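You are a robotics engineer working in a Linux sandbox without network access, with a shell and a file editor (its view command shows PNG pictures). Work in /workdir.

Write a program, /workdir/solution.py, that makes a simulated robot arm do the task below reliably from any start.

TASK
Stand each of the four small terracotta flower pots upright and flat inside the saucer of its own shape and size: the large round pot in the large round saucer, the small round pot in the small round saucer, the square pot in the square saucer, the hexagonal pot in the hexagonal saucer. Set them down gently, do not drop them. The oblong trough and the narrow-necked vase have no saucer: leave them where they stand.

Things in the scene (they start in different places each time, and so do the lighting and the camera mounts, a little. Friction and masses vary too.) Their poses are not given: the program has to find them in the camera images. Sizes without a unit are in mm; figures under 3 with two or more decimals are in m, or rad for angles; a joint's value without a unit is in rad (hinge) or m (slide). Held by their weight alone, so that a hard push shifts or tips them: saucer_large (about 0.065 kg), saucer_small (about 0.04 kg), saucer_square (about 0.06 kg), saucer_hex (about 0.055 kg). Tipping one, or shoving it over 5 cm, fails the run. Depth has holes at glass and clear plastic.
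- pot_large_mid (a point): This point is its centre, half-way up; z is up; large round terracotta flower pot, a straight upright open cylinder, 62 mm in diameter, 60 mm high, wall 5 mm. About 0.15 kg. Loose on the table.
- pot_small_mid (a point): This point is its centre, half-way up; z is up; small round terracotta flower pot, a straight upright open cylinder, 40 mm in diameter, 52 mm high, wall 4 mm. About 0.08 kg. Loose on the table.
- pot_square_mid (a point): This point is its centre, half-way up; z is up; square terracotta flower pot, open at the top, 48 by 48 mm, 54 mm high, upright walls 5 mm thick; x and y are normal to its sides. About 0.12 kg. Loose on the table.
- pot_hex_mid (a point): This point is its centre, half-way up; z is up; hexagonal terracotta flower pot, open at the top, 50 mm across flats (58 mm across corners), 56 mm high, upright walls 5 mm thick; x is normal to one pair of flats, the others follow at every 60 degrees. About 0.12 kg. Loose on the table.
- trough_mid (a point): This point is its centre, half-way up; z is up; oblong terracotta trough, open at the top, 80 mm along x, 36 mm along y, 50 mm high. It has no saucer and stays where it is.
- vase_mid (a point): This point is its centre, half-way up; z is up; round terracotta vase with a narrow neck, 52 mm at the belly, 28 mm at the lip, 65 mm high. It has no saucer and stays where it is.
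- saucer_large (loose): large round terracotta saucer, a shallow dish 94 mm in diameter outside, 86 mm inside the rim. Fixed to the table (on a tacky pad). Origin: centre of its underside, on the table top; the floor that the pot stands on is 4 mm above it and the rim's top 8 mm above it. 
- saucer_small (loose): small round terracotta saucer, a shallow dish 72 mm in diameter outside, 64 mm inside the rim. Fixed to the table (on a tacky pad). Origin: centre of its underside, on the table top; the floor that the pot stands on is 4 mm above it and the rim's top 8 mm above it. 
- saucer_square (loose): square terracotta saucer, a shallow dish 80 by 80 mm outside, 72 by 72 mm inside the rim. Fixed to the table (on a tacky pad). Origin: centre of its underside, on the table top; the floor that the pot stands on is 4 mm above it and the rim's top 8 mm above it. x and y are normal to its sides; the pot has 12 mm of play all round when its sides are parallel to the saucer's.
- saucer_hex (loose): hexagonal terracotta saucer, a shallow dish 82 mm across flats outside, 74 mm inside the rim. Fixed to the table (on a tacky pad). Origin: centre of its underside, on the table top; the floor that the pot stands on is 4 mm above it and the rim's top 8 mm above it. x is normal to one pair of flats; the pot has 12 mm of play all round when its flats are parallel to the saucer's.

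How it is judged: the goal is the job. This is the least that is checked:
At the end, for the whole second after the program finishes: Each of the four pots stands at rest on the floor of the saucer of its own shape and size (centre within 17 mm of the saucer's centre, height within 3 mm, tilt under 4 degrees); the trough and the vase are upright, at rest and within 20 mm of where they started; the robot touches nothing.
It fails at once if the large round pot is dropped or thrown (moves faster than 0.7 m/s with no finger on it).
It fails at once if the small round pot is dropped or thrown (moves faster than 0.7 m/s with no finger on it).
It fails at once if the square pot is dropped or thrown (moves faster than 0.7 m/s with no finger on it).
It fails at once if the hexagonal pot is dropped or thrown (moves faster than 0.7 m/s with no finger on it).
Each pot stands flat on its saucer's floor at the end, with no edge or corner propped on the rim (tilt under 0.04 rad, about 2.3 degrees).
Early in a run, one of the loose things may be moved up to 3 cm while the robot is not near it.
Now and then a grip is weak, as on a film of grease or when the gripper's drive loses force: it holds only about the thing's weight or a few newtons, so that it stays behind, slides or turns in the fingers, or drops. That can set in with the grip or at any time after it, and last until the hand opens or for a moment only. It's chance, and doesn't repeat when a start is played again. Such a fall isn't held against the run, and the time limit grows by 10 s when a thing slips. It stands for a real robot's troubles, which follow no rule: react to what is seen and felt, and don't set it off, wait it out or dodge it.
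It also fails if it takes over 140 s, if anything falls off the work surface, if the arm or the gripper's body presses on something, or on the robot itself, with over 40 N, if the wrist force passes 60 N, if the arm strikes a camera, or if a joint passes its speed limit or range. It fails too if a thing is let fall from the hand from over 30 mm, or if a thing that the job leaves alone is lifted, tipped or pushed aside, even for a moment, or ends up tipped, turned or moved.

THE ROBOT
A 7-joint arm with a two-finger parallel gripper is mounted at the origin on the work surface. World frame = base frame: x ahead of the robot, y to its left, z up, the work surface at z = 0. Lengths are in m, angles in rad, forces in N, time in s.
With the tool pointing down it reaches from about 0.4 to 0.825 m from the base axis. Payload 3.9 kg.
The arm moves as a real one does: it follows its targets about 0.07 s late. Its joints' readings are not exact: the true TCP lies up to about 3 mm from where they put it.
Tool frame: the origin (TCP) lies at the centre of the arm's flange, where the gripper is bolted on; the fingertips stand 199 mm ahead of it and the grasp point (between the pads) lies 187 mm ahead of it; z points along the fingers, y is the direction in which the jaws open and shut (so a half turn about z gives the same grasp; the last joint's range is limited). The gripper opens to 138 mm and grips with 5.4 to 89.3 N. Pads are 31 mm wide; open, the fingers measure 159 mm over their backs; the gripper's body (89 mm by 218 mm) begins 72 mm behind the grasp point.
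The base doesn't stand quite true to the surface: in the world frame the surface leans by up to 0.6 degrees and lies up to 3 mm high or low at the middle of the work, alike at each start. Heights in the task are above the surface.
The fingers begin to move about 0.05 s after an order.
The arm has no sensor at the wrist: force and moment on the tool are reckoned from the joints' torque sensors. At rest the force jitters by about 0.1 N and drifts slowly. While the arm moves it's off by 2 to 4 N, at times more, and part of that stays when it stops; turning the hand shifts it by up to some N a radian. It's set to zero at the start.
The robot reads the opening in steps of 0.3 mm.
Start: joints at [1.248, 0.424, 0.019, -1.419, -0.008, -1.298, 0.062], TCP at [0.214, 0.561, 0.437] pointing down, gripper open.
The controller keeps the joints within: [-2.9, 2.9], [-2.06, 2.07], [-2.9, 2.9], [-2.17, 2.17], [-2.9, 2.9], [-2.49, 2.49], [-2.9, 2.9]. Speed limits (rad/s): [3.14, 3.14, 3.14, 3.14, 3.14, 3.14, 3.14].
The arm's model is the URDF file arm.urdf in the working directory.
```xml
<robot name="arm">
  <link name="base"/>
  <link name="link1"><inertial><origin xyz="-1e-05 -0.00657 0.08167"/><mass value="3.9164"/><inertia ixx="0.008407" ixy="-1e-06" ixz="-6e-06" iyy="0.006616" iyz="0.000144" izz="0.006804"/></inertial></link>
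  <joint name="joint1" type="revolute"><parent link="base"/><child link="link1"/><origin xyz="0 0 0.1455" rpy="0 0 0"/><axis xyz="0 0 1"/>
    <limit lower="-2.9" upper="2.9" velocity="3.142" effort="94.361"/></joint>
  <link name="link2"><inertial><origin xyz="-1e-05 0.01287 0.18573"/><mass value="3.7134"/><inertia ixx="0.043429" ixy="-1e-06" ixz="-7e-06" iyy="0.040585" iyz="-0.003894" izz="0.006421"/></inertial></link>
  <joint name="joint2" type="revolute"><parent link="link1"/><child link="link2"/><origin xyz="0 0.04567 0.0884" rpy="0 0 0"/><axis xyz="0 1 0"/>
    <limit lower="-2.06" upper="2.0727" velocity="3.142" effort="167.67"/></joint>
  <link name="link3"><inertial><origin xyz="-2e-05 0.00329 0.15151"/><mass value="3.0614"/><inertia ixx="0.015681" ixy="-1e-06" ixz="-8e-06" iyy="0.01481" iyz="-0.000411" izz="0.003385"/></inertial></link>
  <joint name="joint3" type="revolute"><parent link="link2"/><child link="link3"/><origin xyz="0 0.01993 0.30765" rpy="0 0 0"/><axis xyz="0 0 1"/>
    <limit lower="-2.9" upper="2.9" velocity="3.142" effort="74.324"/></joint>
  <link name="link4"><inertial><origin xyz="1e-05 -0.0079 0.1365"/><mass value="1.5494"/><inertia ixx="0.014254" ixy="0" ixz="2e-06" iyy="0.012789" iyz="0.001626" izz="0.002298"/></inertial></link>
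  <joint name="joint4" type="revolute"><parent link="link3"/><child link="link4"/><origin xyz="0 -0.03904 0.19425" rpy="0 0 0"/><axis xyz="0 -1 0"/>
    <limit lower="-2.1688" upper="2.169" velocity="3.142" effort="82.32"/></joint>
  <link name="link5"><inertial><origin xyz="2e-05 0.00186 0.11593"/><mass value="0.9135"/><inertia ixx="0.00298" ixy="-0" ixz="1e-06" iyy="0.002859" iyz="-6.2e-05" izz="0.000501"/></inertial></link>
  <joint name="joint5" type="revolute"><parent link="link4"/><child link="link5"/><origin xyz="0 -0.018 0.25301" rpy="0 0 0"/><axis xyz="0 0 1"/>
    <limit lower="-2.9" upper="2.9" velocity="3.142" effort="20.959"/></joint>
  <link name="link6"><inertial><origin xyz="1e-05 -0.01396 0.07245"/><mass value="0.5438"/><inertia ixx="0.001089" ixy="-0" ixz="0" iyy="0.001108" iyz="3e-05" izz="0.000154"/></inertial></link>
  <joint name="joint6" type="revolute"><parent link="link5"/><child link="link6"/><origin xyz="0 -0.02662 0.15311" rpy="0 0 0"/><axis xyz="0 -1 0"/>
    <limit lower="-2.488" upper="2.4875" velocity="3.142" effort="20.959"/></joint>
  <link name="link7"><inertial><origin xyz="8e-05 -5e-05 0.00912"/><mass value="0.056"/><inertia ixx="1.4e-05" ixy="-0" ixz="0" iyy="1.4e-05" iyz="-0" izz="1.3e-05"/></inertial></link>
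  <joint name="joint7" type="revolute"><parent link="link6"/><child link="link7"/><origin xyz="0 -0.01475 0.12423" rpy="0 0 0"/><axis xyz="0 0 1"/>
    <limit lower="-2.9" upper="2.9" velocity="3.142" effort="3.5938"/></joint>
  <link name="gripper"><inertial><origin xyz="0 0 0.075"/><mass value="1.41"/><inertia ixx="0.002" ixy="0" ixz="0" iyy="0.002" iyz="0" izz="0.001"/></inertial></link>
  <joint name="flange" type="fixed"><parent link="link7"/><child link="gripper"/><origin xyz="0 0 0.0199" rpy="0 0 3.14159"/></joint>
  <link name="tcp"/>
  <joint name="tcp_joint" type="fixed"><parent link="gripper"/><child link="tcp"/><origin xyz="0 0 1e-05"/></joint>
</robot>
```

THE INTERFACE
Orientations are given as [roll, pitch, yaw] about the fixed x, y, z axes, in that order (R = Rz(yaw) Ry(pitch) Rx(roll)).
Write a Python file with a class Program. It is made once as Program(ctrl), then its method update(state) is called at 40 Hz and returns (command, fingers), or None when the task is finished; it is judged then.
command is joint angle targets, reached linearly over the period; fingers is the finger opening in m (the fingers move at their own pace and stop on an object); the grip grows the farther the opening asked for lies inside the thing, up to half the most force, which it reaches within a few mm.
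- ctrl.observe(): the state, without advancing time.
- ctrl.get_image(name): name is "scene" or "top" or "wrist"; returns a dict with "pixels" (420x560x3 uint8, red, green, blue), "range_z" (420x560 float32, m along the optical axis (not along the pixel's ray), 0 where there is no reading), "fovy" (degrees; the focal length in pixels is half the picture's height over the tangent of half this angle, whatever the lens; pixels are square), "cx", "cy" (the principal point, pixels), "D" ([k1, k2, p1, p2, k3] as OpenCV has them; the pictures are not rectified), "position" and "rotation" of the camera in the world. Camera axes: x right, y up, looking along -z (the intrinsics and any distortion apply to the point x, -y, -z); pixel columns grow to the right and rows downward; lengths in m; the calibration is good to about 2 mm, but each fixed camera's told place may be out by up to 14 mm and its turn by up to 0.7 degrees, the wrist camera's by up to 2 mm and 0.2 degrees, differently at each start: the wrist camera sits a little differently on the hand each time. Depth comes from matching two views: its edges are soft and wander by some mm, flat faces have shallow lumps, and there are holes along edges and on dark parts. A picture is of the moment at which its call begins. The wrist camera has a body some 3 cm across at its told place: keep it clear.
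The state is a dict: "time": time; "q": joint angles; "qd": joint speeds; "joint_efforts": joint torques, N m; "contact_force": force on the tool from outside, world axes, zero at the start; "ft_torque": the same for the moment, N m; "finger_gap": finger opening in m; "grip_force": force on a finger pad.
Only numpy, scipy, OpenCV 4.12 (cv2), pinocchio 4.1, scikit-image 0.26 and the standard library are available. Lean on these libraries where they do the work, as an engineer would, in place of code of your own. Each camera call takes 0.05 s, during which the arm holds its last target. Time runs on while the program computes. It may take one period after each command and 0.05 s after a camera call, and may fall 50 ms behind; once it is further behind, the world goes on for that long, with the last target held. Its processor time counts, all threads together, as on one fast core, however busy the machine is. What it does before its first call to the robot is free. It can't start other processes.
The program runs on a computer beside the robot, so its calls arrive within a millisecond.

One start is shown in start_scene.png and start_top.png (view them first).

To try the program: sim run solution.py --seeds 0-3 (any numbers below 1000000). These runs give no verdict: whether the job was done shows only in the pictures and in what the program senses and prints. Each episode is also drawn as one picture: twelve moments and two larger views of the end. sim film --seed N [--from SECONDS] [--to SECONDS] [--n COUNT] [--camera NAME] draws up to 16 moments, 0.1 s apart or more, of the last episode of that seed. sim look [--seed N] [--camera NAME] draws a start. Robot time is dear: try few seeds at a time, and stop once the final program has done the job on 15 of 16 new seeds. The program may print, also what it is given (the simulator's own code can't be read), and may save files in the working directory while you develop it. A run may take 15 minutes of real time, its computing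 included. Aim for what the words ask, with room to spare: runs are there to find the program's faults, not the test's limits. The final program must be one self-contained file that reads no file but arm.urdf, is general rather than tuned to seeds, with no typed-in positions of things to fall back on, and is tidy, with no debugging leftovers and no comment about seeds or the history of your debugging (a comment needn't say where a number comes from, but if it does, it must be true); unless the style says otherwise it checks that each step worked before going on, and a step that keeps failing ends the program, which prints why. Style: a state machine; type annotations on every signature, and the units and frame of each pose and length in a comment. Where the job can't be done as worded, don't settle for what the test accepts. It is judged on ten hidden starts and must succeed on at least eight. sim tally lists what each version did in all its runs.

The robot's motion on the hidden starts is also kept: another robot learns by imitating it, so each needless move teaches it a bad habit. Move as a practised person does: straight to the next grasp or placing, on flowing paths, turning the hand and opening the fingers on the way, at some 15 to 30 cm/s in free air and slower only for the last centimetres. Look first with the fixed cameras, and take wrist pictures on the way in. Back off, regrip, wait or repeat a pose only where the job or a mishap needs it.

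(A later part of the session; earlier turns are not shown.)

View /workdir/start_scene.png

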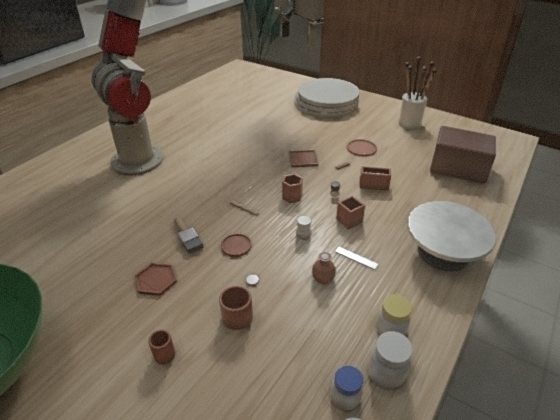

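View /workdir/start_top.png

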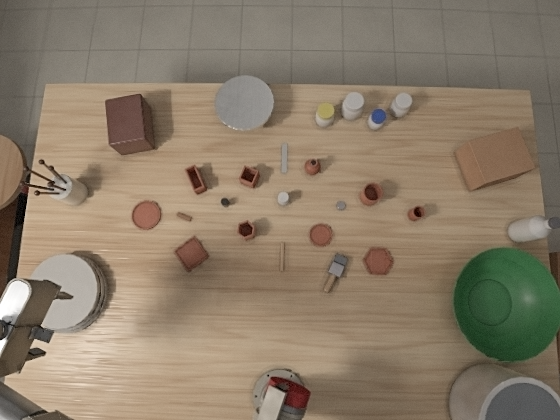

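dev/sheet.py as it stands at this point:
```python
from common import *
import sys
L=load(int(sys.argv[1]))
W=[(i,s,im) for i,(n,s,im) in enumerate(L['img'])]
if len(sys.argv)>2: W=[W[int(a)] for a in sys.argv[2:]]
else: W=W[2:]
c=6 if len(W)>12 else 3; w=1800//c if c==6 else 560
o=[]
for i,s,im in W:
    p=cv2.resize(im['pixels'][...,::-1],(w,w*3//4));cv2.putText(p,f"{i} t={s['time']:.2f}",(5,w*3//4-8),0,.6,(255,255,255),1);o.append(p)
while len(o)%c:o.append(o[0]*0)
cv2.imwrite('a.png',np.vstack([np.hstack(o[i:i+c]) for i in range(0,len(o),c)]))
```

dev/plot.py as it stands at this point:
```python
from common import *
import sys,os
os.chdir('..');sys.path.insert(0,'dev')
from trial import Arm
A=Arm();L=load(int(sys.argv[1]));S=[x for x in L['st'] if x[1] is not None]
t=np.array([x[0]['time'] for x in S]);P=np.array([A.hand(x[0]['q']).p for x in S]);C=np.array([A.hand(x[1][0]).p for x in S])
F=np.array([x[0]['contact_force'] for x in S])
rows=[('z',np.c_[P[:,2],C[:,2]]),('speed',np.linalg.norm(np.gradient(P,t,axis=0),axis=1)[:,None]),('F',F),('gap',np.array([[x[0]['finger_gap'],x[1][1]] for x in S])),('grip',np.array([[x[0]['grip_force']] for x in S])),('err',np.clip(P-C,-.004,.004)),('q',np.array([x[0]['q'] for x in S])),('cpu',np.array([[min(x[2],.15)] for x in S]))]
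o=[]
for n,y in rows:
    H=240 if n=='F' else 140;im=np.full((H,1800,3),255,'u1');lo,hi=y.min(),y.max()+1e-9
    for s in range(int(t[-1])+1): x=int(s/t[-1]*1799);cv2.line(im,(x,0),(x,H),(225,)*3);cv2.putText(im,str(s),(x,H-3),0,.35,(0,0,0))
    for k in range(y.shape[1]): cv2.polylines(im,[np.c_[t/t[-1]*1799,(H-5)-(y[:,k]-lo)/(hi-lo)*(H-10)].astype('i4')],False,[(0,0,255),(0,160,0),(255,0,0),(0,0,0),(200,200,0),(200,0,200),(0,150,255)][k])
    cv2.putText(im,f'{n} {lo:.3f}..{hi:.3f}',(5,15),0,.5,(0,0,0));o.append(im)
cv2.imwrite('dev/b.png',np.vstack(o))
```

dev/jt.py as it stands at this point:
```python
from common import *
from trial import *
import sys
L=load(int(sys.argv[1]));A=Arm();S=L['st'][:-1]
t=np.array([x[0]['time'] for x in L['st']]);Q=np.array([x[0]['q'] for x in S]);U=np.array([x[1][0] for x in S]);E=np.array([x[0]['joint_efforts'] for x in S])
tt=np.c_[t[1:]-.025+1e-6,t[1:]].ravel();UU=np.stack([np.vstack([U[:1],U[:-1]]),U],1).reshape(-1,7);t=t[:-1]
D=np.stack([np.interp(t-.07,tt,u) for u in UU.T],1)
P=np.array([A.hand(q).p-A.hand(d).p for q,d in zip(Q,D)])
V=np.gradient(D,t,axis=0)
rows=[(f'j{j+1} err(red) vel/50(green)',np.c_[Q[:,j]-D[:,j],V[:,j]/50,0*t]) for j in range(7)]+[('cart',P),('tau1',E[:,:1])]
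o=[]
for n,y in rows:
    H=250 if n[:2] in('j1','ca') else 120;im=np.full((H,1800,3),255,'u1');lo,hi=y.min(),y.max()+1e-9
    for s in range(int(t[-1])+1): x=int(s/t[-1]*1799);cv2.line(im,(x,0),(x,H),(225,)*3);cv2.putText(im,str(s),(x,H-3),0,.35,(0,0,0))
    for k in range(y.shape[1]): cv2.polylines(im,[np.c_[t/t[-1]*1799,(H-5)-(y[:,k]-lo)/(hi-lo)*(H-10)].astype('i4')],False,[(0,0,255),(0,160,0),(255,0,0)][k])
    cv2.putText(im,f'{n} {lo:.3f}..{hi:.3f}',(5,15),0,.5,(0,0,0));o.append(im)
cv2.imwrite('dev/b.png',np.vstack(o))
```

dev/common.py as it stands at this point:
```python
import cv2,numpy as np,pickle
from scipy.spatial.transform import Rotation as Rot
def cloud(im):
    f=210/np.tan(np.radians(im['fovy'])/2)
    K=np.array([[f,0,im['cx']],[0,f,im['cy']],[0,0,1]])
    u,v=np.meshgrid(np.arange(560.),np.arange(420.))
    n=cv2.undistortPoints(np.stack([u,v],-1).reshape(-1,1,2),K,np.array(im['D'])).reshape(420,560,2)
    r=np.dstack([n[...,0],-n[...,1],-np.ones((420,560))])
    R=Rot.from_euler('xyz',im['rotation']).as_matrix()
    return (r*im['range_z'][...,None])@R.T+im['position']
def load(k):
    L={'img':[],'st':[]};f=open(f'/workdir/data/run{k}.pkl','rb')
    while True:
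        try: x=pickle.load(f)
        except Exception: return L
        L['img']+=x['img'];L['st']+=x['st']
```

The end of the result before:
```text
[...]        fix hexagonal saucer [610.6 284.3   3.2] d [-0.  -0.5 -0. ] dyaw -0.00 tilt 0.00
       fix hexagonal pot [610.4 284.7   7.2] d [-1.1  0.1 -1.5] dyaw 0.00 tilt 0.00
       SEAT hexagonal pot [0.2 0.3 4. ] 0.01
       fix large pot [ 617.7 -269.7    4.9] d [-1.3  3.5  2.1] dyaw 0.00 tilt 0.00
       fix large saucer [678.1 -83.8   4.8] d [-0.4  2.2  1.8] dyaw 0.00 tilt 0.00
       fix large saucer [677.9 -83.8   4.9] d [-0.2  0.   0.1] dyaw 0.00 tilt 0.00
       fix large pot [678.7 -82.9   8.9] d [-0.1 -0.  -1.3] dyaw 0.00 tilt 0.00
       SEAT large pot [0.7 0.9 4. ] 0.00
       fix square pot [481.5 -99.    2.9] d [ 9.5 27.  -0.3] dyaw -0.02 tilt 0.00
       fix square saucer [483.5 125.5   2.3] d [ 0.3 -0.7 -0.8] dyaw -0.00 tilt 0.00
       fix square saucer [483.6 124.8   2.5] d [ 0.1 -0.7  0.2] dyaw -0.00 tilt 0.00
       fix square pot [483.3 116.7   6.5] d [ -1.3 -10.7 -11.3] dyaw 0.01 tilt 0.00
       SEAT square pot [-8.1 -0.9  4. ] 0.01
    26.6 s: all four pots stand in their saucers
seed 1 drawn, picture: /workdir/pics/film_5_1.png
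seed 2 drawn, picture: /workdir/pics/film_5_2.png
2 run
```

```bash
cd /workdir/dev; python3 sheet.py 1 3 4 5 6 7 8 9 10 11 12 13 14; python3 plot.py 1; cp b.png c.png; cd ..; python3 dev/jt.py 2
cat > dev/t3.py <<'E'
from common import *
from trial import *
import sys
np.set_printoptions(precision=4,suppress=True,linewidth=200)
A=Arm()
for k in sys.argv[1:]:
  L=load(k);pot=None
  for i,(n,st,im) in enumerate(L['img']):
    if n!='wrist': continue
    if st['grip_force']>1: pot=min(POTS,key=lambda p:abs(p.width-st['finger_gap']))
    elif pot is None: continue
    v=View(im,False);h=A.hand(st['q'])
    P=h.to_local(v.points[v.clay&(v.height>.016)&(v.depth>0)]);P=P[np.linalg.norm(P,axis=1)<.065]
    s=Pose(UP*(pot.height-.02),DOWN@turn(np.pi/2))
    p,sh=fit_surface(pot,P,s,[0,1,2,3,4,5])
    p2,sh2=fit_surface(pot,P,s,[0,1,2])
    print(k,pot.name,i,st['grip_force']>1,p.p-s.p,p.R[:2,2],sh,'|',p2.p-s.p,sh2,np.percentile(P[:,2],[.5,2,5,10])+.02)
    if st['grip_force']<1: pot=None
E
python3 dev/t3.py 1 2
```

View /workdir/dev/a.png

View /workdir/dev/c.png

View /workdir/dev/b.png

```text
1 small pot 4 True [-0.0003  0.0004 -0.0031] [-0.0214  0.033 ] 0.9275 | [-0.0009  0.0014 -0.0031] 0.9275 [-0.0191 -0.0021 -0.0005  0.    ]
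1 small pot 5 False [-0.0006  0.0022 -0.0095] [-0.0096 -0.0389] 0.9175 | [-0.0009  0.0011 -0.0084] 0.92 [-0.0178 -0.0033 -0.001  -0.0005]
1 hexagonal pot 7 True [-0.0008 -0.0075 -0.0079] [0.047 0.179] 0.89 | [ 0.0003 -0.0028 -0.0015] 0.8775 [-0.0198 -0.0092 -0.0007 -0.    ]
1 hexagonal pot 8 False [-0.0009 -0.0034 -0.0133] [-0.0045  0.0251] 0.855 | [-0.0009 -0.0027 -0.0139] 0.8475 [-0.0227 -0.0183 -0.001  -0.0002]
1 large pot 10 True [ 0.0001  0.     -0.0015] [-0.0023  0.0428] 0.925 | [ 0.0001  0.0015 -0.0012] 0.925 [-0.0198 -0.0096 -0.0005  0.0001]
1 large pot 11 False [ 0.      0.0019 -0.0105] [-0.0114 -0.0082] 0.93 | [-0.0002  0.0016 -0.0009] 0.9325 [-0.0217 -0.0139 -0.001  -0.0005]
1 square pot 13 True [-0.0006  0.0004 -0.0005] [-0.0056  0.0275] 0.9125 | [-0.0008  0.0014 -0.0004] 0.91 [-0.0199 -0.0161 -0.0024 -0.0004]
1 square pot 14 False [-0.0014 -0.0052 -0.0048] [0.0119 0.2416] 0.86 | [-0.001   0.0049 -0.0047] 0.825 [-0.0195 -0.0123  0.0001  0.0012]
2 square pot 4 True [ 0.0087  0.0001 -0.0002] [-0.0179 -0.0025] 0.92 | [ 0.0081  0.     -0.0001] 0.9125 [-0.0204 -0.0094 -0.0012  0.0003]
2 square pot 5 False [ 0.0023 -0.0004 -0.0004] [ 0.0041 -0.0149] 0.8975 | [ 0.0073 -0.0008 -0.0005] 0.865 [-0.012  -0.0011 -0.0005 -0.0001]
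2 large pot 7 True [ 0.0018 -0.0009 -0.0016] [-0.0582  0.0301] 0.945 | [ 0.0001 -0.     -0.0008] 0.925 [-0.0116 -0.0032  0.      0.0007]
2 large pot 8 False [ 0.001  -0.0039 -0.0007] [-0.0277  0.0183] 0.8725 | [-0.0001 -0.0033 -0.0006] 0.855 [-0.0091 -0.0009 -0.0004  0.0001]
2 hexagonal pot 10 True [ 0.0011  0.0015 -0.0012] [-0.0009 -0.0445] 0.925 | [ 0.0011 -0.0002 -0.0011] 0.9225 [-0.0194 -0.0101 -0.0017 -0.0003]
2 hexagonal pot 11 False [ 0.0004 -0.0004 -0.0012] [0.0141 0.0183] 0.9 | [ 0.0009  0.0002 -0.001 ] 0.9 [-0.0205 -0.0053 -0.0012 -0.0007]
2 small pot 13 True [ 0.0017  0.0014 -0.0036] [-0.0272 -0.0579] 0.9325 | [ 0.0009 -0.0003 -0.0035] 0.93 [-0.0194 -0.0084  0.0013  0.0033]
2 small pot 14 False [-0.0003  0.0016 -0.0057] [-0.0048 -0.0253] 0.835 | [-0.0005  0.0009 -0.005 ] 0.8375 [-0.0173 -0.0022  0.002   0.0026]
```

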